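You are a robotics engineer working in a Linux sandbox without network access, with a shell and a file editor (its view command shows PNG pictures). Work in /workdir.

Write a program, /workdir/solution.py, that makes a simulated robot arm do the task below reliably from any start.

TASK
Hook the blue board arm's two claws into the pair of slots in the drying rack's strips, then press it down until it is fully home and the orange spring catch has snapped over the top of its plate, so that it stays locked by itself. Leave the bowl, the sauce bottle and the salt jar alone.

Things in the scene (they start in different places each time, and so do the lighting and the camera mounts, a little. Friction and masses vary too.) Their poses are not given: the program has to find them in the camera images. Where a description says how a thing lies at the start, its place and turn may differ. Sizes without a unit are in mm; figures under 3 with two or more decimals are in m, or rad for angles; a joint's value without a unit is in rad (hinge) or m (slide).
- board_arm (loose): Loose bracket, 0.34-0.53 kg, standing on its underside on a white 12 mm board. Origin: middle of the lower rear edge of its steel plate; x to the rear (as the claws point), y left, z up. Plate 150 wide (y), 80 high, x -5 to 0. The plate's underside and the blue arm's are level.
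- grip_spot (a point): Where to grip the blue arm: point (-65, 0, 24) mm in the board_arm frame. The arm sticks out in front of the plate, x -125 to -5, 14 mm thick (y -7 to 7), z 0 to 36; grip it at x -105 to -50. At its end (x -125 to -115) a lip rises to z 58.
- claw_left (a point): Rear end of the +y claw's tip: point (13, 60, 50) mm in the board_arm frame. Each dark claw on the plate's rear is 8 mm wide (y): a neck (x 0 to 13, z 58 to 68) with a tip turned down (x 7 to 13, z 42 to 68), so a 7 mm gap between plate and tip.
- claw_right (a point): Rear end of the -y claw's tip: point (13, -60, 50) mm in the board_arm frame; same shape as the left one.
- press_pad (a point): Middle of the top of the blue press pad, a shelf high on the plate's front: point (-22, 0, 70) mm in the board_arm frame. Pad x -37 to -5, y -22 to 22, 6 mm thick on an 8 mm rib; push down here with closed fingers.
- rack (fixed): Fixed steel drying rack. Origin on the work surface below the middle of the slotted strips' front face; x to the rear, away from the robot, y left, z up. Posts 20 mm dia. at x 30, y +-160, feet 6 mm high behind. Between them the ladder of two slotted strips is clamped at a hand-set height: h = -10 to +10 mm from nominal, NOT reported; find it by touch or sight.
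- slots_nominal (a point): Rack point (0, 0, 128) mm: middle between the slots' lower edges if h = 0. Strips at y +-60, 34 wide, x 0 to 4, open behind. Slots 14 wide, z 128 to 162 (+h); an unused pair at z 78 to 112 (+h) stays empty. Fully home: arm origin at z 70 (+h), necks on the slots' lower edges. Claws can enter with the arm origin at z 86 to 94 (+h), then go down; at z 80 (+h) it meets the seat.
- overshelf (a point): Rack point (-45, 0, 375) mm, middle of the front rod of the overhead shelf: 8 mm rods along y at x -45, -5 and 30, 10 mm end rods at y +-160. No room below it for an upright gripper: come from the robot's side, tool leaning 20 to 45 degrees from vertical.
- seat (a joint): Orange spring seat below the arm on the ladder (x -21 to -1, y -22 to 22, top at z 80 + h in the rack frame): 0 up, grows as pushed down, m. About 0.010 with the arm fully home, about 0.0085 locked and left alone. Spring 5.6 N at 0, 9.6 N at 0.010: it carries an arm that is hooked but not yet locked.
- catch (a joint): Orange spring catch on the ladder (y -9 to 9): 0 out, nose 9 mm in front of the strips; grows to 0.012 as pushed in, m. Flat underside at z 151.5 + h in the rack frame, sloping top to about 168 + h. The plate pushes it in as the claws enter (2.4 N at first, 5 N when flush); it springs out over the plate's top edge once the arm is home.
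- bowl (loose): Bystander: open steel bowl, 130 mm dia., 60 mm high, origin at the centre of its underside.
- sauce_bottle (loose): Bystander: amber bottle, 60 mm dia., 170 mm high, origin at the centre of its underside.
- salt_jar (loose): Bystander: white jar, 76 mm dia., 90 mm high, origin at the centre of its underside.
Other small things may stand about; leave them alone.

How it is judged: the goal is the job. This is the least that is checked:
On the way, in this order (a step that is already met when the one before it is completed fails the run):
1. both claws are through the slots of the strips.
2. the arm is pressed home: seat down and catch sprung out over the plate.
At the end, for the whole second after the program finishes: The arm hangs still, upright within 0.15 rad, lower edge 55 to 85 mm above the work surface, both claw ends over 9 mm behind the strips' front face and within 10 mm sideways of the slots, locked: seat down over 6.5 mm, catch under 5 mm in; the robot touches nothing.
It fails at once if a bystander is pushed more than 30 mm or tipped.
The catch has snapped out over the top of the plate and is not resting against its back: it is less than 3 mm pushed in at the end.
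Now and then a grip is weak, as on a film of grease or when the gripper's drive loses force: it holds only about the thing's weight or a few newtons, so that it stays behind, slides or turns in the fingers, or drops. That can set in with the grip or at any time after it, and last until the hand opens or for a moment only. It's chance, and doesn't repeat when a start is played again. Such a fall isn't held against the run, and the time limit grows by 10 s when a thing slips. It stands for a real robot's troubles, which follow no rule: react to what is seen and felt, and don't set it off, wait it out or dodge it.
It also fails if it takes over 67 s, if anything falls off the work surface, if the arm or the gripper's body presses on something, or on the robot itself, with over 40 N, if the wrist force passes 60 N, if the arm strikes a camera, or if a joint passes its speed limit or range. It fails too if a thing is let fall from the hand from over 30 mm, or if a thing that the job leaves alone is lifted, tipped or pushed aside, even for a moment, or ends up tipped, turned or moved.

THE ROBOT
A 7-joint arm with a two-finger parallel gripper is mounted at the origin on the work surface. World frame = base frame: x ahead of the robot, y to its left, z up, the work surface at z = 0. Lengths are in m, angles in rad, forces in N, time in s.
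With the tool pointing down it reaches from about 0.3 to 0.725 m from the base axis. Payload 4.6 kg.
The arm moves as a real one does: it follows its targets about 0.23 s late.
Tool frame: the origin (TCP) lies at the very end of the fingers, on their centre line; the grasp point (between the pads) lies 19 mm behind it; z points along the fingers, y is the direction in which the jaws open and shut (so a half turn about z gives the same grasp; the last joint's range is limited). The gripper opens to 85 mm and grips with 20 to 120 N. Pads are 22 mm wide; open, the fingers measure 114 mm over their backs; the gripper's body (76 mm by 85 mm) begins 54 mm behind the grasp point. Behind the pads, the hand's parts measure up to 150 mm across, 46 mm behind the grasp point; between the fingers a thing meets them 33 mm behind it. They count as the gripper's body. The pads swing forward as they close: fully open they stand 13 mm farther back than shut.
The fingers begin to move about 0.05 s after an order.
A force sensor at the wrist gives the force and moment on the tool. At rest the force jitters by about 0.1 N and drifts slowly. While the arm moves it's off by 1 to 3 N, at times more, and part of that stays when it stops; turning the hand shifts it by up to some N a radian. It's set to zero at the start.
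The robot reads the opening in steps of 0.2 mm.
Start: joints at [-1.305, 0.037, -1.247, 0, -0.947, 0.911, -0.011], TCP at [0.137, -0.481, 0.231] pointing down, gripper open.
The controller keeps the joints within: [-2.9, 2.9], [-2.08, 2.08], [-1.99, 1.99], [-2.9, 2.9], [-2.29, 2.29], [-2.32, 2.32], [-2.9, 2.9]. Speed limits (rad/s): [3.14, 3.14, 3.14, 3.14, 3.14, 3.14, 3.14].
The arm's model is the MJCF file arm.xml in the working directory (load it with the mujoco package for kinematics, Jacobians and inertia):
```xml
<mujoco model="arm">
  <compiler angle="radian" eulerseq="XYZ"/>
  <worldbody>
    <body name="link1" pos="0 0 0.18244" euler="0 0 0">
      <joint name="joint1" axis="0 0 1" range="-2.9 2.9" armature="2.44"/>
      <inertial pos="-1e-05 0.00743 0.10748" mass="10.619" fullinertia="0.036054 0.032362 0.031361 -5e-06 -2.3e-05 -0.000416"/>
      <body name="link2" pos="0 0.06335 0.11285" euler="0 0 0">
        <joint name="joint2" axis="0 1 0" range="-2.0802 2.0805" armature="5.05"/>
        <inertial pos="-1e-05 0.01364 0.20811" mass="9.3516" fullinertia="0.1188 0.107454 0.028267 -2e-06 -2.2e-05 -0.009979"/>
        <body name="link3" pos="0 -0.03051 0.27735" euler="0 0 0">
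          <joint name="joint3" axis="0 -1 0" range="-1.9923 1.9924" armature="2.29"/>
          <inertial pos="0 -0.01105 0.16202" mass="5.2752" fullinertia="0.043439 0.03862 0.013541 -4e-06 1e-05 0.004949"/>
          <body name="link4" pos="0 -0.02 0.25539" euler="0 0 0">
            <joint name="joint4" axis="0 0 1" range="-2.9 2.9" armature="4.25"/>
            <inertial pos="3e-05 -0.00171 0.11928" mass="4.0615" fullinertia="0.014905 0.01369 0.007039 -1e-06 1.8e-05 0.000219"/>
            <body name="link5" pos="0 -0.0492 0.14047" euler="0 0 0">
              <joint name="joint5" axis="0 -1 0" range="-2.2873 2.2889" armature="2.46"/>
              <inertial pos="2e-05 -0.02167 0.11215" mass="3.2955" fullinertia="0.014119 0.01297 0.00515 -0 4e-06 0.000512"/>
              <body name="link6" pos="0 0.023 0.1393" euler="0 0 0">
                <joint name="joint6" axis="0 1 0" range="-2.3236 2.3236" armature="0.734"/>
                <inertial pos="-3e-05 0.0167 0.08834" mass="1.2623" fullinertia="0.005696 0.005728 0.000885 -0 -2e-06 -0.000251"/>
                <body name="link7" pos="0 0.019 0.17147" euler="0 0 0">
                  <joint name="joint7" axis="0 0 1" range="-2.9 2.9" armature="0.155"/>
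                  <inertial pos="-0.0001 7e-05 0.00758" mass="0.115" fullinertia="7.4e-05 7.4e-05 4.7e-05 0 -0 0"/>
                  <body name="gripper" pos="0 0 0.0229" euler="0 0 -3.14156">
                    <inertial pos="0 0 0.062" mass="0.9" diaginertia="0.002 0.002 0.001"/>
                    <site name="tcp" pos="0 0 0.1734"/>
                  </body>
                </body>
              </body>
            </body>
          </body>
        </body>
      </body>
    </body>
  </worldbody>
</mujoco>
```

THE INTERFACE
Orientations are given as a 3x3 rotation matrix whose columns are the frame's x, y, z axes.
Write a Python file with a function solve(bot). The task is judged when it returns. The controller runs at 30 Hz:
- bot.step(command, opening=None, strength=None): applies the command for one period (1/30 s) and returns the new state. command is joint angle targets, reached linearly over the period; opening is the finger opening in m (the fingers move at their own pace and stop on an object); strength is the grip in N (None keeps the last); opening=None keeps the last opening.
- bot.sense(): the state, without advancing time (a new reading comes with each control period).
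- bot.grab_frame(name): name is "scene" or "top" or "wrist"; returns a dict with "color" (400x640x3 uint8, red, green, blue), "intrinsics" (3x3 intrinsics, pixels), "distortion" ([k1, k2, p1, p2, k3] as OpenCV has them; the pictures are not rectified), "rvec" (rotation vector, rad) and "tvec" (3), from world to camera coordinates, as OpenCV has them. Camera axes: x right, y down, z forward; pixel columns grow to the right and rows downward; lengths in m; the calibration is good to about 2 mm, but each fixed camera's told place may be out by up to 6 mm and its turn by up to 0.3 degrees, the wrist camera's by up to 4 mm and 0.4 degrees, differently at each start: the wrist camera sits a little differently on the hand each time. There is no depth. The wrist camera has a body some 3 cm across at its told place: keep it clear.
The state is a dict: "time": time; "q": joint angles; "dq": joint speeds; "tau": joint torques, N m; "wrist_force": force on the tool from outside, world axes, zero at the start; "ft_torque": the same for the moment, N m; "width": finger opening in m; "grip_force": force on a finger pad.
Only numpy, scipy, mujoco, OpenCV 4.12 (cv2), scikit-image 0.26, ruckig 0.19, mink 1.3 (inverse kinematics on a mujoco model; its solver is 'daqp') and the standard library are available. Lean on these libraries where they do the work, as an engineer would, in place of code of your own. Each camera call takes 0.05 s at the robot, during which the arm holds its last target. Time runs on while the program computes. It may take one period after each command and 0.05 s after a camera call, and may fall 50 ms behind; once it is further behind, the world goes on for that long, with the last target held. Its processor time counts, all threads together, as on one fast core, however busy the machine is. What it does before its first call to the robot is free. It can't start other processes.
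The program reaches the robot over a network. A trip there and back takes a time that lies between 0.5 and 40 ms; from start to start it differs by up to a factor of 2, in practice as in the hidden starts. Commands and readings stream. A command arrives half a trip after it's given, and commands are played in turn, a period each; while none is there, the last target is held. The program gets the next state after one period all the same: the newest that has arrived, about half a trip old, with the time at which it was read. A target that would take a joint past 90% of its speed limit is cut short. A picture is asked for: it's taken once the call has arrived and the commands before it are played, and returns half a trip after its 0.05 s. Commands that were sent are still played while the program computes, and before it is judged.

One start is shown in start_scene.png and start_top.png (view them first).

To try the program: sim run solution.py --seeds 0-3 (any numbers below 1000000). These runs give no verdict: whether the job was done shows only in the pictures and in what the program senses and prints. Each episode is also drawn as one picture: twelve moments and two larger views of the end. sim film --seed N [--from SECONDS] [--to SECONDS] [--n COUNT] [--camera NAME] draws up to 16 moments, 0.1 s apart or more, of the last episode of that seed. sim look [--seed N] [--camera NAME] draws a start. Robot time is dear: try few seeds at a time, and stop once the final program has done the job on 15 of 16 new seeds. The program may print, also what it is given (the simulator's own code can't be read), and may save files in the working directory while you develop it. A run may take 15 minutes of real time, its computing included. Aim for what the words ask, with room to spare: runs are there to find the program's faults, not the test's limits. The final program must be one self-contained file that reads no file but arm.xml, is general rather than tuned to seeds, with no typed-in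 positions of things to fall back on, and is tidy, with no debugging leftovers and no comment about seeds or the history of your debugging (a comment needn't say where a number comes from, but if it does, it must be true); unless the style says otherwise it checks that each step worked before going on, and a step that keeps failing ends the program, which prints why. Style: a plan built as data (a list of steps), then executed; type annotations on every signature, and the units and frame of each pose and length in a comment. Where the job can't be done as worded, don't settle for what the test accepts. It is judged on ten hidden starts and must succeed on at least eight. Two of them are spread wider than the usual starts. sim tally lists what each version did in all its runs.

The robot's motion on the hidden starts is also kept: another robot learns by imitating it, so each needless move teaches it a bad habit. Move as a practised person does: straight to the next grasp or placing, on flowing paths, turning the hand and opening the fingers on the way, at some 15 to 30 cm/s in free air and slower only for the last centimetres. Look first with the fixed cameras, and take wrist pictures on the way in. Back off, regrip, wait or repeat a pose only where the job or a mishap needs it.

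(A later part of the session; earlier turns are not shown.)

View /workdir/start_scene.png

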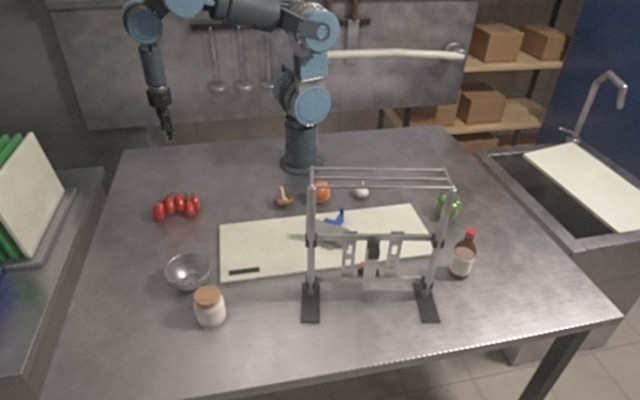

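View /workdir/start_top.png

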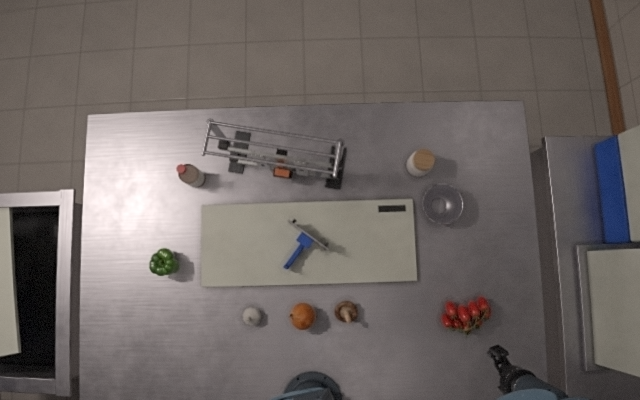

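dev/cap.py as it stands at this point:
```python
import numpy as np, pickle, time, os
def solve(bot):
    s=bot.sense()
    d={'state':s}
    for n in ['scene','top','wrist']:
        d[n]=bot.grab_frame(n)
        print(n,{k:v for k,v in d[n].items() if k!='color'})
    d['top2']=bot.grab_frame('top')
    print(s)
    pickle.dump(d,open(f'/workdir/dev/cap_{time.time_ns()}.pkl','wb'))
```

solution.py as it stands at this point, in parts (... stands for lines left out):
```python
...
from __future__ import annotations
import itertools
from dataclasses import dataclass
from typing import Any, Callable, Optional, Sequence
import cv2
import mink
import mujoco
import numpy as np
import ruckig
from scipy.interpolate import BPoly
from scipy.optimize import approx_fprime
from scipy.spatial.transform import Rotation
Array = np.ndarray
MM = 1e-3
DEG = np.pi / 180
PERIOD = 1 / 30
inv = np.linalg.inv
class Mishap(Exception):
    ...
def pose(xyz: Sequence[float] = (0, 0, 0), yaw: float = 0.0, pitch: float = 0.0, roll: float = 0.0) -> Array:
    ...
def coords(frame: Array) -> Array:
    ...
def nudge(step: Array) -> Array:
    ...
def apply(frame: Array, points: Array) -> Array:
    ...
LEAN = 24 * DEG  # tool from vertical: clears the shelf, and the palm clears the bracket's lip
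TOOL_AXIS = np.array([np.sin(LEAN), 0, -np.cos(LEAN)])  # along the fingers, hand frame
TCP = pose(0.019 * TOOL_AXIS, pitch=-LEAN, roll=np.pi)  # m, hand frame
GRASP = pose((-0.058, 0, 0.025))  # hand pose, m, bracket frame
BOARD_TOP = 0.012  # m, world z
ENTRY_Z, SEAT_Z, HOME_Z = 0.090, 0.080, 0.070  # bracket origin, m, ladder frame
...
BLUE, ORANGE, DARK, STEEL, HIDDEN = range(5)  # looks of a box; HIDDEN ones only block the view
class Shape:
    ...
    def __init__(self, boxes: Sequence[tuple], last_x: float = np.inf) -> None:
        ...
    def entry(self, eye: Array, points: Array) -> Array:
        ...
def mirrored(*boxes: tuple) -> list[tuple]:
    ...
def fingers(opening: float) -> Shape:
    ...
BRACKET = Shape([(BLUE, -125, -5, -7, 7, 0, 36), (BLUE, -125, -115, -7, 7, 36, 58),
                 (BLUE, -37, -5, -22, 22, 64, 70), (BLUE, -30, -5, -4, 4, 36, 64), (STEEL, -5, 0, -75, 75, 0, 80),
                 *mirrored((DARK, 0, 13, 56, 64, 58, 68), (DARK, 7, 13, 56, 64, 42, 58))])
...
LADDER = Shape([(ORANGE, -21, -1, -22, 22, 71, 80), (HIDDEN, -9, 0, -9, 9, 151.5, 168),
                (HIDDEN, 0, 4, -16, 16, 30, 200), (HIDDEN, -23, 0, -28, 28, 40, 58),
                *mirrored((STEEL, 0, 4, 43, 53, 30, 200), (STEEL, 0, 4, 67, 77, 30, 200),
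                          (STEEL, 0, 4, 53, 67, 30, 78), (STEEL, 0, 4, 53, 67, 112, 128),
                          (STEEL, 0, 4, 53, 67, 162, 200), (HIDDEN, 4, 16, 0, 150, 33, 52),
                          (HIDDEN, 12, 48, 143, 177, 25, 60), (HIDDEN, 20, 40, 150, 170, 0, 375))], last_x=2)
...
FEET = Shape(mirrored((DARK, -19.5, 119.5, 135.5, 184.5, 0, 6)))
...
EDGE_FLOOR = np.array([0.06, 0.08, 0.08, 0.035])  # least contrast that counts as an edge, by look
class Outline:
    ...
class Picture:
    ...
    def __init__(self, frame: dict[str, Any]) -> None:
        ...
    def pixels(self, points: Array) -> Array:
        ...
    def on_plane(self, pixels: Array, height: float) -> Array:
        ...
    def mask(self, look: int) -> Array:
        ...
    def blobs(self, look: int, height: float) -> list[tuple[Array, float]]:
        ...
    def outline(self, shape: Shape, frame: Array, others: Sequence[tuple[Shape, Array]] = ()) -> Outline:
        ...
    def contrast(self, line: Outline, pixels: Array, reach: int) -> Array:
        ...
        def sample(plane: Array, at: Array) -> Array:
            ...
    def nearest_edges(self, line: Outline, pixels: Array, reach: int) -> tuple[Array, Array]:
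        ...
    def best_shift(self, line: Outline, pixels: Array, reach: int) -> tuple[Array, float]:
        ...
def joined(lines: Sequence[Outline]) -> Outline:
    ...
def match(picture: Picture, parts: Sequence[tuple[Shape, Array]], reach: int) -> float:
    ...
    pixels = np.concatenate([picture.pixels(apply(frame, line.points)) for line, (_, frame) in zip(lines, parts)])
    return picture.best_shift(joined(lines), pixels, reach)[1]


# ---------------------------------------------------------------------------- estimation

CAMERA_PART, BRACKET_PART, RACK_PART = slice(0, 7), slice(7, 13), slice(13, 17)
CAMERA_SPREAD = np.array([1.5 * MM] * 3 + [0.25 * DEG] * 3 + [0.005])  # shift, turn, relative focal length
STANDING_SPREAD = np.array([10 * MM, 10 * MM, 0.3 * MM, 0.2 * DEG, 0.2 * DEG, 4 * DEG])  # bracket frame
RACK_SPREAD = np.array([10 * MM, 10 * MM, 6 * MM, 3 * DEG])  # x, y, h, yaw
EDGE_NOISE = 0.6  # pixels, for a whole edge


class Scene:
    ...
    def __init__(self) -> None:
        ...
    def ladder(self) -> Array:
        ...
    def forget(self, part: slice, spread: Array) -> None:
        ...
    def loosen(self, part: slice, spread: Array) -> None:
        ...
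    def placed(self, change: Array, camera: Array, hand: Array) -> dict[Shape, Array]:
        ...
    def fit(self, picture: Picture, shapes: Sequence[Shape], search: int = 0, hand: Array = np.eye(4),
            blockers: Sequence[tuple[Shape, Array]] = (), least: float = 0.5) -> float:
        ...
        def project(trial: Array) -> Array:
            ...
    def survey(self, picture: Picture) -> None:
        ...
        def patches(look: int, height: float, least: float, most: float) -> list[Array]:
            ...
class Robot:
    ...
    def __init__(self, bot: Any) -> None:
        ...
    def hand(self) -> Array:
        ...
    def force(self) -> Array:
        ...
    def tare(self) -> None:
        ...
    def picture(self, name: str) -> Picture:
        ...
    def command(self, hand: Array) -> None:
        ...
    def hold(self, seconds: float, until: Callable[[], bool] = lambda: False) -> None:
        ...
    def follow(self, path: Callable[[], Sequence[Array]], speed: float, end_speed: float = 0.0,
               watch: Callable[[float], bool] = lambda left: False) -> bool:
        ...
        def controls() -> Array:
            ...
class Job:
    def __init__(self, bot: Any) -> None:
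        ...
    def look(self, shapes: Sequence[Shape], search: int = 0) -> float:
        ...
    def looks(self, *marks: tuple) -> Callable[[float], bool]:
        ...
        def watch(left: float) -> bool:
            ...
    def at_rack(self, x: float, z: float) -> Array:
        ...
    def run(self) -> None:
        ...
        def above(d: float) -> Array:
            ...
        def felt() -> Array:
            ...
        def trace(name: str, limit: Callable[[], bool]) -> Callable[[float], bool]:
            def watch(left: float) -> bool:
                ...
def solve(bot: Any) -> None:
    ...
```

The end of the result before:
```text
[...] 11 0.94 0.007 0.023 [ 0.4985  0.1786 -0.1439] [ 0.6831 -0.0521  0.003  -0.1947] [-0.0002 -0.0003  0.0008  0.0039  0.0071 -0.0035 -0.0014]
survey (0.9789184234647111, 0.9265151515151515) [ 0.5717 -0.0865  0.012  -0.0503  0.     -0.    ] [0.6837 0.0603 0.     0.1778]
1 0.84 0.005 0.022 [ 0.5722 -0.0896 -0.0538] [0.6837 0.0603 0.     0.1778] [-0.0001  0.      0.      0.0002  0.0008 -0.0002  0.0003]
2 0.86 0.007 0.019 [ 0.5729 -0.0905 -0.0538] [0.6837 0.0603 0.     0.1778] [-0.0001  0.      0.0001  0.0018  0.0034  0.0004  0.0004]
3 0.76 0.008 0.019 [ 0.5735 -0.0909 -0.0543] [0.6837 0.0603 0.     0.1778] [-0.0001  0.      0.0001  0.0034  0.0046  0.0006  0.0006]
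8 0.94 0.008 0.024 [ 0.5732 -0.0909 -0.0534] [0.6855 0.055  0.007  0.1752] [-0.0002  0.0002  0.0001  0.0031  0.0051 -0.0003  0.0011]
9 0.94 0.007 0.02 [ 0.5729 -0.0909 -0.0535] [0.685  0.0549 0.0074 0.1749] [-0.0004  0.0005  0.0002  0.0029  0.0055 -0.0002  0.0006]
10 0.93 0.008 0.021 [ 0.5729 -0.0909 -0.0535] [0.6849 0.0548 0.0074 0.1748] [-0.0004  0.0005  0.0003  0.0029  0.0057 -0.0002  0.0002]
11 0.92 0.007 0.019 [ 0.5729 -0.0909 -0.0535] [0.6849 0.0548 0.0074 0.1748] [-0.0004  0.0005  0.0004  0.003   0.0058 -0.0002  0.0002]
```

```bash
cd /workdir; sed -i 's/\[0.25 \* DEG\] \* 3 + \[0.005\]/[0.3 * DEG] * 3 + [0.005]/' solution.py; mkdir -p dev/logs; cat > dev/mk.py <<'E'
"""Builds dev/run.py: solution.py plus a recorder (and optional fault injection code)."""
import sys
src=open('/workdir/solution.py').read()
extra=open(sys.argv[1]).read() if len(sys.argv)>1 else ''
open('/workdir/dev/run.py','w').write(src+'''
import pickle,time
_solve=solve
class Rec:
    def __init__(s,b): s.b=b;s.log=[];s.frames=[]
    def sense(s): return s.b.sense()
    def step(s,c,opening=None,strength=None):
        st=s.b.step(c,opening,strength);s.log.append((np.array(c),opening,st));return st
    def grab_frame(s,n):
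        f=s.b.grab_frame(n);s.frames.append((n,f,s.b.sense()));return f
'''+extra+'''
def solve(bot):
    r=Rec(bot);name=f'/workdir/dev/logs/{time.time_ns()//1000%10**11}.pkl';print(name)
    try: _solve(r)
    finally:
        r.grab_frame('wrist');pickle.dump((r.log,r.frames),open(name,'wb'))
''')
E
cat > dev/show.py <<'E'
import sys,pickle,cv2,numpy as np
log,fr=pickle.load(open(sys.argv[1],'rb'))
a=[]
for n,f,s in fr[int(sys.argv[2]) if len(sys.argv)>2 else 2:][:15]:
    im=f['color'][:,:,::-1].copy();cv2.putText(im,f"{n} {s['time']:.2f}",(5,390),0,.6,(0,255,255),1);a.append(im)
while len(a)%3:a.append(a[0]*0)
cv2.imwrite('/workdir/dev/m.png',np.vstack([np.hstack(a[i:i+3]) for i in range(0,len(a),3)]))
E
python dev/mk.py; sim run dev/run.py --seeds 0; python dev/show.py $(ls -t dev/logs/*|head -1)
```

View /workdir/dev/m.png

```text
seed 0: ran (15.33 s, 0.25 s of it while the program computed)
  peaks (forces smoothed over 0.04 s; joint_speed as a share of its limit): {'wrist_N': 26.95, 'joint_speed': 0.34}
  printed:
    /workdir/dev/logs/15442657951.pkl
    survey (0.9396795475966069, 0.9924812030075187) [ 0.502   0.1818  0.012  -0.1483 -0.0001  0.0002] [ 0.6866 -0.0512  0.     -0.1978]
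      look 3.38 0.91 [497.88 180.02  12.01  -8.25   0.03   0.07] [686.64 -51.19   0.   -11.33] [-0.06 -0.06  0.39  0.09  0.14 -0.01  0.12]
      look 3.78 0.85 [498.65 178.16  12.01  -8.36   0.02   0.03] [686.64 -51.19   0.   -11.33] [-0.17 -0.55  0.37  0.2   0.44  0.09  0.13]
    grip 4.9833 0.012705 91.99537396430969
    held [ 0.0579 -0.0004 -0.0253 -0.0005  0.0006 -0.0007]
    first 0.9456521739130435
      inhand 0.78 [-58.48   0.29  24.99  -0.17  -0.02  -0.07]
      look 6.72 0.94 [ 58.3   -0.08 -24.99   0.16   0.08   0.06] [683.37 -51.37   2.   -11.54] [-1.98 -0.51  0.68  0.06  0.46  0.29  0.03]
      inhand 0.7 [-58.3    0.3   24.85  -0.17  -0.11  -0.08]
      look 7.02 0.92 [ 58.27  -0.09 -24.98   0.19   0.11   0.08] [683.2  -51.26   2.41 -11.56] [-1.99 -0.51  0.73  0.06  0.46  0.27 -0.01]
      inhand 0.73 [-58.32   0.34  24.94  -0.2   -0.1   -0.1 ]
      look 7.48 0.95 [ 58.33  -0.09 -25.06   0.24   0.08   0.09] [683.24 -51.2    2.51 -11.53] [-2.   -0.49  0.73  0.08  0.47  0.23  0.01]
    in 7.83 [-21.6  -0.   90. ] [-28.24  -0.01  89.98] [ 0.1 -0.3 -0. ] [ 0.09  0.84 -0.01] 107.11069464683533 0.012539999999999999
    in 7.86 [-21.2  -0.   90. ] [-27.01   0.02  90.02] [ 0.5 -0.5  0.6] [ 0.08  0.83 -0.01] 107.11083054542542 0.012539999999999999
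    in 7.89 [-20.8  -0.   90. ] [-25.95   0.03  90.04] [ 0.4 -0.2  0.4] [0.09 0.83 0.01] 107.11103796958923 0.012539999999999999
    in 7.92 [-20.4  -0.   90. ] [-25.04   0.03  90.03] [ 0.  -0.1  0.5] [ 0.08  0.84 -0.  ] 107.11095213890076 0.012539999999999999
    in 7.96 [-20.  -0.  90.] [-24.26   0.01  90.02] [-0.1 -0.5  0.1] [ 0.09  0.85 -0.01] 107.11118817329407 0.012539999999999999
    in 7.99 [-19.6  -0.   90. ] [-23.58   0.    89.99] [-0.3 -0.9  0.1] [ 0.08  0.84 -0.01] 107.110755443573 0.012539999999999999
    in 8.03 [-19.2  -0.   90. ] [-22.94  -0.01  89.98] [ 0.  -0.6  0. ] [ 0.09  0.86 -0.  ] 107.11075186729431 0.012539999999999999
    in 8.06 [-18.8  -0.   90. ] [-22.36  -0.02  89.96] [ 0.2 -0.3 -0.1] [ 0.1   0.85 -0.  ] 107.11127400398254 0.012539999999999999
    in 8.09 [-18.4  -0.   90. ] [-21.81  -0.02  89.96] [-0.1 -0.1  0.4] [ 0.1   0.85 -0.01] 107.1108877658844 0.012539999999999999
    in 8.12 [-18.  -0.  90.] [-21.28  -0.01  89.97] [-0.2 -0.3  0.3] [0.09 0.86 0.  ] 107.11087346076965 0.012539999999999999
    in 8.16 [-17.6  -0.   90. ] [-20.78  -0.02  89.98] [-0.1 -0.5  0.3] [ 0.09  0.85 -0.  ] 107.11078763008118 0.012539999999999999
    in 8.19 [-17.2  -0.   90. ] [-20.31  -0.01  89.98] [-0.  -0.2  0.5] [ 0.09  0.85 -0.01] 107.11086988449097 0.012539999999999999
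    in 8.22 [-16.8  -0.   90. ] [-19.85  -0.01  89.98] [-0.1 -0.6  0.5] [ 0.09  0.86 -0.  ] 107.11172103881836 0.012539999999999999
    in 8.26 [-16.4  -0.   90. ] [-19.4   -0.    89.98] [ 0.3 -0.5  0.4] [ 0.08  0.86 -0.  ] 107.11118459701538 0.012539999999999999
    in 8.29 [-16.  -0.  90.] [-18.97  -0.    89.98] [-0.1 -0.5  0.2] [ 0.08  0.86 -0.01] 107.11126685142517 0.012539999999999999
    in 8.32 [-15.6  -0.   90. ] [-18.54  -0.    89.98] [-0.1 -1.2  0.5] [ 0.09  0.85 -0.01] 107.1110737323761 0.012539999999999999
    in 8.36 [-15.2  -0.   90. ] [-18.11  -0.01  89.98] [-0.2 -1.1  0.5] [0.08 0.85 0.  ] 107.11145281791687 0.012539999999999999
    in 8.39 [-14.8  -0.   90. ] [-17.7    0.    89.98] [-0.3 -0.9  0.6] [ 0.09  0.86 -0.  ] 107.11098074913025 0.012539999999999999
    in 8.43 [-14.4  -0.   90. ] [-17.28  -0.    89.98] [-0.1 -0.7  0.3] [ 0.08  0.85 -0.  ] 107.10971474647522 0.012539999999999999
    in 8.46 [-14.  -0.  90.] [-16.87  -0.01  89.99] [-0.2 -0.4  0.4] [ 0.09  0.86 -0.  ] 107.11074471473694 0.012539999999999999
    in 8.49 [-13.6  -0.   90. ] [-16.46  -0.    89.99] [ 0.1 -0.5  0.3] [ 0.09  0.86 -0.  ] 107.11098074913025 0.012539999999999999
    in 8.53 [-13.2  -0.   90. ] [-16.06  -0.01  89.98] [-0.3 -0.4  0.2] [ 0.08  0.86 -0.01] 107.11095571517944 0.012539999999999999
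    in 8.56 [-12.8  -0.   90. ] [-15.65  -0.    89.99] [ 0.  -0.4  0.4] [ 0.1   0.86 -0.01] 107.11116671562195 0.012539999999999999
    in 8.59 [-12.4  -0.   90. ] [-15.24  -0.    89.99] [-0.1 -0.5  0. ] [ 0.08  0.85 -0.02] 107.1105694770813 0.012539999999999999
    in 8.62 [-12.  -0.  90.] [-14.84  -0.    89.98] [ 0.  -0.9 -0.1] [ 0.08  0.86 -0.01] 107.1104907989502 0.012539999999999999
    in 8.66 [-11.6  -0.   90. ] [-14.44  -0.    89.99] [-0.2 -0.9 -0.2] [ 0.09  0.86 -0.  ] 107.11166381835938 0.012539999999999999
    in 8.69 [-11.2  -0.   90. ] [-14.03  -0.01  89.98] [-0.3 -0.6  0.2] [ 0.09  0.86 -0.01] 107.11177110671997 0.012539999999999999
    in 8.72 [-10.8  -0.   90. ] [-13.63  -0.    89.98] [ 0.2 -0.4  0.3] [ 0.09  0.86 -0.  ] 107.1115493774414 0.012539999999999999
    in 8.76 [-10.4  -0.   90. ] [-13.23  -0.01  89.99] [ 0.2 -0.2  0.2] [ 0.09  0.85 -0.02] 107.11086988449097 0.012539999999999999
    in 8.79 [-10.  -0.  90.] [-12.82   0.    89.99] [ 0.2 -0.4  0.1] [0.09 0.85 0.  ] 107.11065530776978 0.012539999999999999
    in 8.82 [-9.6 -0.  90. ] [-12.43  -0.01  89.98] [-0.2 -0.4 -0.1] [ 0.09  0.85 -0.  ] 107.11120963096619 0.012539999999999999
    in 8.86 [-9.2 -0.  90. ] [-12.03  -0.    89.98] [-0.2 -0.5 -0.2] [ 0.09  0.85 -0.01] 107.11034417152405 0.012539999999999999
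    in 8.89 [-8.8 -0.  90. ] [-11.62  -0.    89.99] [-0.3 -0.6  0.2] [ 0.09  0.86 -0.  ] 107.11173176765442 0.012539999999999999
    in 8.93 [-8.4 -0.  90. ] [-11.22  -0.    89.99] [-0.2 -0.6  0.5] [ 0.09  0.86 -0.01] 107.11100220680237 0.012539999999999999
    in 8.96 [-8. -0. 90.] [-10.82  -0.    89.99] [-0.  -0.8  0.3] [ 0.09  0.86 -0.01] 107.11102366447449 0.012539999999999999
    in 8.99 [-7.6 -0.  90. ] [-10.42   0.    89.99] [-0.2 -0.8  0.6] [ 0.08  0.85 -0.01] 107.11120963096619 0.012539999999999999
    in 9.03 [-7.2 -0.  90. ] [-10.02  -0.01  89.99] [-0.3 -0.8  0.4] [ 0.08  0.87 -0.  ] 107.1119749546051 0.012539999999999999
    in 9.06 [-6.8 -0.  90. ] [-9.62 -0.01 90.  ] [-0.6 -0.8  0.2] [ 0.08  0.87 -0.01] 107.11039066314697 0.012539999999999999
    in 9.09 [-6.4 -0.  90. ] [-9.21 -0.01 89.99] [-0.6 -0.8  0.4] [ 0.08  0.87 -0.01] 107.11213231086731 0.012539999999999999
    in 9.12 [-6. -0. 90.] [-8.82 -0.01 89.99] [-0.3 -0.6  0.5] [ 0.08  0.87 -0.01] 107.1108341217041 0.012539999999999999
    in 9.16 [-5.6 -0.  90. ] [-8.54 -0.02 89.91] [-2.1 -0.3  0.8] [0.14 1.03 0.  ] 107.14929699897766 0.012539999999999999
    in 9.19 [-5.2 -0.  90. ] [-8.34 -0.04 89.78] [-2.9 -1.   0.8] [ 0.14  1.11 -0.01] 107.16456413269043 0.012539999999999999
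    in 9.22 [-4.8 -0.  90. ] [-8.01 -0.04 89.73] [-3.  -1.   0.5] [ 0.12  1.1  -0.01] 107.1579658985138 0.012539999999999999
    in 9.26 [-4.4 -0.  90. ] [-7.6  -0.04 89.72] [-3.1 -0.8  0.9] [ 0.12  1.14 -0.03] 107.1536922454834 0.012539999999999999
    in 9.29 [-4. -0. 90.] [-7.17 -0.03 89.73] [-2.7 -0.7  0.3] [ 0.14  1.17 -0.02] 107.15832710266113 0.012539999999999999
    in 9.32 [-3.6 -0.  90. ] [-6.75 -0.02 89.74] [-3.1 -0.4  0.4] [ 0.15  1.19 -0.02] 107.15987205505371 0.012539999999999999
    in 9.36 [-3.2 -0.  90. ] [-6.35 -0.03 89.73] [-3.2 -0.2  0.2] [ 0.17  1.22 -0.02] 107.15376734733582 0.012539999999999999
    in 9.39 [-2.8 -0.  90. ] [-5.94 -0.03 89.74] [-3.6 -0.3  0.3] [ 0.19  1.24 -0.01] 107.14671850204468 0.012539999999999999
    in 9.43 [-2.4 -0.  90. ] [-5.53 -0.02 89.74] [-3.5 -0.5  0.3] [ 0.17  1.27 -0.02] 107.14214086532593 0.012539999999999999
    in 9.46 [-2. -0. 90.] [-5.13 -0.02 89.74] [-3.6 -0.6  0.1] [ 0.17  1.29 -0.01] 107.13616132736206 0.012539999999999999
    in 9.49 [-1.6 -0.  90. ] [-4.72 -0.02 89.74] [-3.8 -0.6 -0.2] [ 0.19  1.31 -0.  ] 107.12906241416931 0.012539999999999999
    in 9.53 [-1.2 -0.  90. ] [-4.32 -0.02 89.74] [-3.6 -0.5 -0.4] [ 0.19  1.33 -0.01] 107.12321162223816 0.012539999999999999
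    in 9.56 [-0.8 -0.  90. ] [-3.91 -0.01 89.74] [-3.7 -0.3 -0.2] [ 0.19  1.37 -0.01] 107.11559414863586 0.012539999999999999
    in 9.59 [-0.4 -0.  90. ] [-3.51 -0.02 89.74] [-3.8 -0.5 -0.2] [0.2  1.39 0.  ] 107.10973620414734 0.012539999999999999
    in 9.62 [ 0. -0. 90.] [-3.11 -0.01 89.74] [-3.8 -0.3 -0.1] [ 0.21  1.42 -0.  ] 107.1025013923645 0.012539999999999999
    in 9.66 [ 0.4 -0.  90. ] [-2.71 -0.   89.74] [-4.1 -1.  -0.4] [0.22 1.44 0.  ] 107.09665775299072 0.012539999999999999
    in 9.69 [ 0.8 -0.  90. ] [-2.31 -0.   89.75] [-4.2 -0.5 -0.5] [0.22 1.46 0.  ] 107.09290981292725 0.012539999999999999
    in 9.72 [ 1.2 -0.  90. ] [-1.9  -0.   89.75] [-4.7 -0.7 -0.9] [0.22 1.48 0.  ] 107.09399342536926 0.012539999999999999
    in 9.76 [ 1.6 -0.  90. ] [-1.5  -0.01 89.75] [-4.5 -0.8 -0.7] [0.23 1.51 0.01] 107.0947015285492 0.012539999999999999
    in 9.79 [ 2. -0. 90.] [-1.1  -0.01 89.75] [-5.  -0.4 -0.8] [0.24 1.52 0.01] 107.09428310394287 0.012539999999999999
    in 9.82 [ 2.4 -0.  90. ] [-0.7  -0.01 89.75] [-4.6 -0.6 -0.9] [0.25 1.55 0.02] 107.09558486938477 0.012539999999999999
    in 9.86 [ 2.8 -0.  90. ] [-0.3  -0.01 89.74] [-5.4 -0.5 -0.9] [0.26 1.57 0.01] 107.0973551273346 0.012539999999999999
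    in 9.89 [ 3. -0. 90.] [ 0.1  -0.   89.75] [-5.4 -0.8 -0.9] [0.26 1.6  0.02] 107.09741950035095 0.012539999999999999
    in 9.93 [ 3. -0. 90.] [ 0.34  0.   89.66] [-13.3   0.3   3.3] [0.57 2.55 0.  ] 107.99936771392822 0.012539999999999999
    dn 9.99 [-0.7 -0.  90. ] [ 0.3  -0.06 89.26] [-13.6  -0.4   3.4] [ 0.44  2.47 -0.05] 107.97619342803955 0.012539999999999999
    dn 10.03 [-0.7 -0.  89.7] [ 0.29 -0.05 89.18] [-12.7  -1.2   2.5] [ 0.32  2.38 -0.09] 107.95603394508362 0.012539999999999999
    dn 10.06 [-0.7  0.  89.3] [ 0.3  -0.06 89.2 ] [-12.5  -0.9   2.5] [ 0.33  2.43 -0.09] 107.9380202293396 0.012539999999999999
    dn 10.09 [-0.7  0.  88.9] [ 0.29 -0.06 89.23] [-10.6  -1.   -1.2] [ 0.37  2.36 -0.07] 107.75036215782166 0.012539999999999999
    dn 10.12 [-0.7 -0.  88.5] [ 0.29 -0.05 89.29] [-8.8 -0.5 -1.8] [ 0.34  2.13 -0.08] 107.6620602607727 0.012539999999999999
    dn 10.16 [-0.7  0.  88.1] [ 0.31 -0.04 89.34] [-7.6 -0.5 -1.1] [ 0.31  1.95 -0.07] 107.5837254524231 0.012539999999999999
    dn 10.19 [-0.7 -0.  87.7] [ 0.31 -0.04 89.37] [-7.  -0.5  0.2] [ 0.25  1.85 -0.09] 107.54227995872498 0.012539999999999999
    dn 10.22 [-0.7 -0.  87.3] [ 0.31 -0.03 89.35] [-7.4 -0.8  0.9] [ 0.22  1.78 -0.1 ] 107.54494428634644 0.012539999999999999
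    dn 10.26 [-0.7 -0.  86.9] [ 0.3  -0.02 89.27] [-8.2 -0.8  2.2] [ 0.21  1.72 -0.12] 107.53030300140381 0.012539999999999999
    dn 10.29 [-0.7 -0.  86.5] [ 0.29 -0.01 89.15] [-7.1 -1.2  2. ] [ 0.21  1.63 -0.1 ] 107.5184690952301 0.012539999999999999
    dn 10.32 [-0.7 -0.  86.1] [ 0.29 -0.01 89.  ] [-7.1 -0.8  2.2] [ 0.22  1.59 -0.07] 107.52143740653992 0.012539999999999999
    dn 10.36 [-0.7 -0.  85.7] [ 0.29 -0.   88.84] [-6.8 -1.1  2.1] [ 0.2   1.59 -0.07] 107.5216555595398 0.012539999999999999
    dn 10.39 [-0.7 -0.  85.3] [ 0.3   0.01 88.7 ] [-7.  -0.7  1.5] [ 0.21  1.6  -0.07] 107.52458095550537 0.012539999999999999
    dn 10.43 [-0.7 -0.  84.9] [ 0.3   0.01 88.54] [-6.9 -0.8  2.2] [ 0.22  1.61 -0.06] 107.53018498420715 0.012539999999999999
    dn 10.46 [-0.7 -0.  84.5] [ 0.31  0.02 88.31] [-7.  -0.7  2. ] [ 0.22  1.59 -0.05] 107.52881526947021 0.012539999999999999
    dn 10.49 [-0.7 -0.  84.1] [ 0.3   0.03 88.01] [-7.  -0.9  1.8] [ 0.23  1.58 -0.04] 107.52957701683044 0.012539999999999999
    dn 10.53 [-0.7 -0.  83.7] [ 0.3   0.04 87.66] [-6.9 -0.7  1.9] [ 0.22  1.57 -0.04] 107.52978801727295 0.012539999999999999
    dn 10.56 [-0.7 -0.  83.3] [ 0.3   0.06 87.3 ] [-6.9 -0.5  2. ] [ 0.22  1.55 -0.04] 107.52934098243713 0.012539999999999999
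    dn 10.59 [-0.7 -0.  82.9] [ 0.29  0.06 86.91] [-6.5 -0.4  2.1] [ 0.21  1.54 -0.04] 107.52789616584778 0.012539999999999999
    dn 10.62 [-0.7 -0.  82.5] [ 0.29  0.08 86.54] [-6.6 -0.7  2.1] [ 0.21  1.52 -0.03] 107.5268304347992 0.012539999999999999
    dn 10.66 [-0.7 -0.  82.1] [ 0.3   0.09 86.16] [-6.  -0.9  2. ] [ 0.21  1.51 -0.04] 107.52594351768494 0.012539999999999999
    dn 10.69 [-0.7 -0.  81.7] [ 0.29  0.1  85.76] [-6.3 -0.6  2.2] [ 0.21  1.51 -0.03] 107.52495646476746 0.012539999999999999
    dn 10.72 [-0.7 -0.  81.3] [ 0.29  0.1  85.37] [-6.5 -0.9  1.9] [ 0.21  1.5  -0.03] 107.52379417419434 0.012539999999999999
    dn 10.76 [-0.7 -0.  80.9] [ 0.29  0.12 84.96] [-6.7 -1.   2.1] [ 0.21  1.5  -0.04] 107.52346873283386 0.012539999999999999
    dn 10.79 [-0.7 -0.  80.5] [ 0.29  0.13 84.57] [-6.8 -1.   1.9] [ 0.21  1.49 -0.03] 107.52263903617859 0.012539999999999999
    dn 10.82 [-0.7 -0.  80.1] [ 0.3   0.15 84.18] [-6.5 -1.   1.9] [ 0.21  1.49 -0.03] 107.52143740653992 0.012539999999999999
    dn 10.86 [-0.7 -0.  79.7] [ 0.3   0.15 83.78] [-6.5 -0.7  2. ] [ 0.21  1.49 -0.02] 107.52037525177002 0.012539999999999999
    dn 10.89 [-0.7 -0.  79.3] [ 0.3   0.17 83.38] [-6.4 -0.7  2.2] [ 0.21  1.48 -0.03] 107.5196385383606 0.012539999999999999
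    dn 10.93 [-0.7 -0.  78.9] [ 0.29  0.18 82.97] [-6.5 -0.6  1.5] [ 0.21  1.48 -0.02] 107.51857995986938 0.012539999999999999
    dn 10.96 [-0.7 -0.  78.5] [ 0.29  0.19 82.57] [-6.2 -0.5  1.5] [ 0.2   1.49 -0.02] 107.51758575439453 0.012539999999999999
    dn 10.99 [-0.7 -0.  78.1] [ 0.29  0.2  82.17] [-6.6 -0.3  1.4] [ 0.2   1.47 -0.02] 107.51677393913269 0.012539999999999999
    dn 11.03 [-0.7 -0.  77.7] [ 0.29  0.2  81.77] [-6.4 -0.5  1.8] [ 0.22  1.49 -0.01] 107.51797199249268 0.012539999999999999
    dn 11.06 [-0.7 -0.  77.3] [ 0.3   0.18 81.38] [-6.2 -0.6  1.6] [ 0.21  1.49 -0.01] 107.51748561859131 0.012539999999999999
    dn 11.09 [-0.7 -0.  76.9] [ 0.3   0.16 80.97] [-6.5 -0.5  1.6] [ 0.22  1.49 -0.01] 107.51660227775574 0.012539999999999999
    dn 11.12 [-0.7 -0.  76.5] [ 0.29  0.15 80.57] [-6.7 -0.8  1.6] [ 0.21  1.5  -0.01] 107.5168526172638 0.012539999999999999
    dn 11.16 [-0.7 -0.  76.1] [ 0.3   0.14 80.17] [-7.1 -0.5  1.5] [ 0.22  1.49 -0.01] 107.51425623893738 0.012539999999999999
    dn 11.19 [-0.7 -0.  75.7] [ 0.29  0.13 79.76] [-8.7 -0.5  4.3] [ 0.24  1.54 -0.03] 107.88931846618652 0.012539999999999999
    dn 11.22 [-0.7 -0.  75.3] [ 0.25  0.12 79.45] [-10.2  -0.5   7.4] [0.25 1.48 0.01] 108.407142162323 0.012539999999999999
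    dn 11.26 [-0.7 -0.  74.9] [ 0.26  0.12 79.17] [-11.6  -1.    7.9] [ 0.27  1.62 -0.01] 108.4557294845581 0.012539999999999999
    dn 11.29 [-0.7 -0.  74.5] [ 0.26  0.12 78.84] [-11.9  -0.7   7.7] [ 0.3   1.64 -0.  ] 108.49493265151978 0.012539999999999999
    dn 11.32 [-0.7 -0.  74.1] [ 0.27  0.11 78.48] [-12.2  -0.6   8. ] [0.3  1.65 0.01] 108.54322671890259 0.012539999999999999
    dn 11.36 [-0.7 -0.  73.7] [ 0.26  0.12 78.1 ] [-12.2  -0.7   8.2] [ 0.28  1.66 -0.01] 108.56612205505371 0.012539999999999999
    dn 11.39 [-0.7 -0.  73.3] [ 0.26  0.12 77.7 ] [-12.1  -0.8   8.6] [ 0.26  1.65 -0.  ] 108.5745120048523 0.012539999999999999
    dn 11.43 [-0.7 -0.  72.9] [ 0.26  0.12 77.31] [-12.   -0.8   8.3] [ 0.28  1.66 -0.  ] 108.6156713962555 0.012539999999999999
    dn 11.46 [-0.7 -0.  72.5] [ 0.25  0.12 76.91] [-11.9  -0.7   8.8] [ 0.27  1.66 -0.01] 108.63625288009644 0.012539999999999999
    dn 11.49 [-0.7 -0.  72.1] [ 0.25  0.12 76.52] [-12.7  -0.6   8.8] [ 0.27  1.67 -0.01] 108.66917610168457 0.012539999999999999
    dn 11.53 [-0.7 -0.  71.7] [ 0.25  0.12 76.13] [-12.7  -0.8   9.1] [ 0.26  1.67 -0.02] 108.69282603263855 0.012539999999999999
    dn 11.56 [-0.7 -0.  71.3] [ 0.24  0.12 75.73] [-12.9  -0.8   9.8] [ 0.26  1.67 -0.02] 108.72098565101624 0.012539999999999999
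    dn 11.59 [-0.7 -0.  70.9] [ 0.25  0.11 75.35] [-13.   -0.4  10.1] [ 0.27  1.68 -0.02] 108.7480366230011 0.012539999999999999
    dn 11.62 [-0.7 -0.  70.5] [ 0.24  0.11 74.96] [-13.3  -0.7  10.3] [ 0.26  1.67 -0.03] 108.7753415107727 0.012539999999999999
    dn 11.66 [-0.7 -0.  70.1] [ 0.24  0.12 74.56] [-13.1  -0.8  10.5] [ 0.26  1.68 -0.03] 108.80117297172546 0.012539999999999999
    dn 11.69 [-0.7 -0.  69.7] [ 0.24  0.11 74.17] [-13.5  -0.9  10.7] [ 0.26  1.68 -0.02] 108.81149411201477 0.012539999999999999
    dn 11.72 [-0.7 -0.  69.3] [ 0.24  0.12 73.78] [-13.3  -0.8  10.8] [ 0.26  1.69 -0.03] 108.82958650588989 0.012539999999999999
    dn 11.76 [-0.7 -0.  68.9] [ 0.24  0.11 73.39] [-13.5  -0.8  10.9] [ 0.24  1.69 -0.04] 108.86005997657776 0.012539999999999999
    dn 11.79 [-0.7 -0.  68.5] [ 0.24  0.12 72.99] [-13.4  -0.7  10.4] [ 0.26  1.69 -0.03] 108.88740062713623 0.012539999999999999
    dn 11.82 [-0.7 -0.  68.1] [ 0.24  0.11 72.6 ] [-13.7  -0.7  11.3] [ 0.26  1.7  -0.03] 108.91420841217041 0.012539999999999999
    dn 11.86 [-0.7 -0.  67.7] [ 0.24  0.12 72.21] [-13.9  -0.6  11.4] [ 0.26  1.7  -0.04] 108.94158124923706 0.012539999999999999
    dn 11.89 [-0.7 -0.  67.3] [ 0.23  0.12 71.81] [-13.4  -1.   11.1] [ 0.25  1.7  -0.04] 108.97059917449951 0.012539999999999999
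    dn 11.93 [-0.7 -0.  66.9] [ 0.24  0.11 71.42] [-14.   -0.9  11.8] [ 0.25  1.7  -0.04] 109.0021026134491 0.012539999999999999
    dn 11.96 [-0.7 -0.  66.5] [ 0.34  0.12 71.09] [-7.5 -1.  10.3] [ 0.11  1.36 -0.09] 109.11151885986328 0.012539999999999999
    dn 11.99 [-0.7 -0.  66.2] [ 0.33  0.11 70.71] [-12.4  -0.4  11.7] [ 0.33  1.74 -0.03] 109.40167665481567 0.012539999999999999
    dn 12.03 [-0.7 -0.  66. ] [ 0.33  0.11 70.33] [-12.8  -1.1  11.6] [ 0.31  1.77 -0.04] 109.39192414283752 0.012539999999999999
    dn 12.06 [-0.7 -0.  66. ] [ 0.33  0.11 69.94] [-12.7  -0.6  11.9] [ 0.28  1.76 -0.05] 109.40705895423889 0.012539999999999999
    hold 12.09 [ 0.3  0.1 69.9] [ 0.29  0.09 69.61] [-17.9  -1.3  19.3] [ 0.38  1.86 -0.04] 110.74686527252197 0.012539999999999999
    hold 12.12 [ 0.3  0.1 69.9] [ 0.28  0.08 69.44] [-20.7  -1.7  22.6] [ 0.48  1.91 -0.03] 111.29923224449158 0.012539999999999999
    hold 12.16 [ 0.3  0.1 69.9] [ 0.28  0.08 69.42] [-20.2  -1.   22.2] [0.49 1.8  0.01] 111.20471477508545 0.012539999999999999
    hold 12.19 [ 0.3  0.1 69.9] [ 0.27  0.08 69.42] [-20.   -1.3  22.2] [ 0.48  1.8  -0.  ] 111.20394229888916 0.012539999999999999
    hold 12.22 [ 0.3  0.1 69.9] [ 0.28  0.08 69.43] [-20.4  -1.   22.3] [ 0.49  1.8  -0.01] 111.20302677154541 0.012539999999999999
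    hold 12.26 [ 0.3  0.1 69.9] [ 0.28  0.08 69.44] [-20.2  -1.3  21.5] [ 0.48  1.91 -0.  ] 111.14877104759216 0.012539999999999999
    hold 12.29 [ 0.3  0.1 69.9] [ 0.28  0.08 69.46] [-18.4  -1.3  19. ] [0.46 1.78 0.01] 110.82650184631348 0.012539999999999999
    hold 12.32 [ 0.3  0.1 69.9] [ 0.28  0.08 69.51] [-15.9  -1.   16.1] [0.45 1.63 0.01] 110.31559467315674 0.012539999999999999
    hold 12.36 [ 0.3  0.1 69.9] [ 0.3   0.07 69.57] [-14.   -1.4  14.3] [ 0.42  1.56 -0.03] 109.83406662940979 0.012539999999999999
    hold 12.39 [ 0.3  0.1 69.9] [ 0.31  0.07 69.63] [-12.8  -1.5  13.2] [ 0.39  1.51 -0.01] 109.55601096153259 0.012539999999999999
    hold 12.43 [ 0.3  0.1 69.9] [ 0.32  0.06 69.67] [-12.   -1.4  12. ] [ 0.36  1.49 -0.03] 109.4309914112091 0.012539999999999999
    hold 12.46 [ 0.3  0.1 69.9] [ 0.33  0.06 69.71] [-11.6  -1.5  11.5] [ 0.34  1.48 -0.01] 109.42043781280518 0.012539999999999999
      inhand 0.92 [-58.36   0.36  25.24  -0.23   0.05  -0.07]
      look 12.46 0 [ 58.39  -0.09 -25.19   0.23  -0.05   0.07] [683.24 -51.19   2.51 -11.53] [-2.01 -0.49  0.71  0.09  0.47  0.23  0.02]
      look 13.89 0.83 [683.55 -51.13  72.73 -11.57  -0.24   0.07] [683.25 -51.18   2.51 -11.53] [-2.   -0.49  0.71  0.09  0.47  0.23  0.02]
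    end [ 0.2793  0.1146 70.2175 -0.0398 -0.2412  0.0662]
seed 0 drawn, picture: /workdir/pics/film_7_0.png
1 run
```

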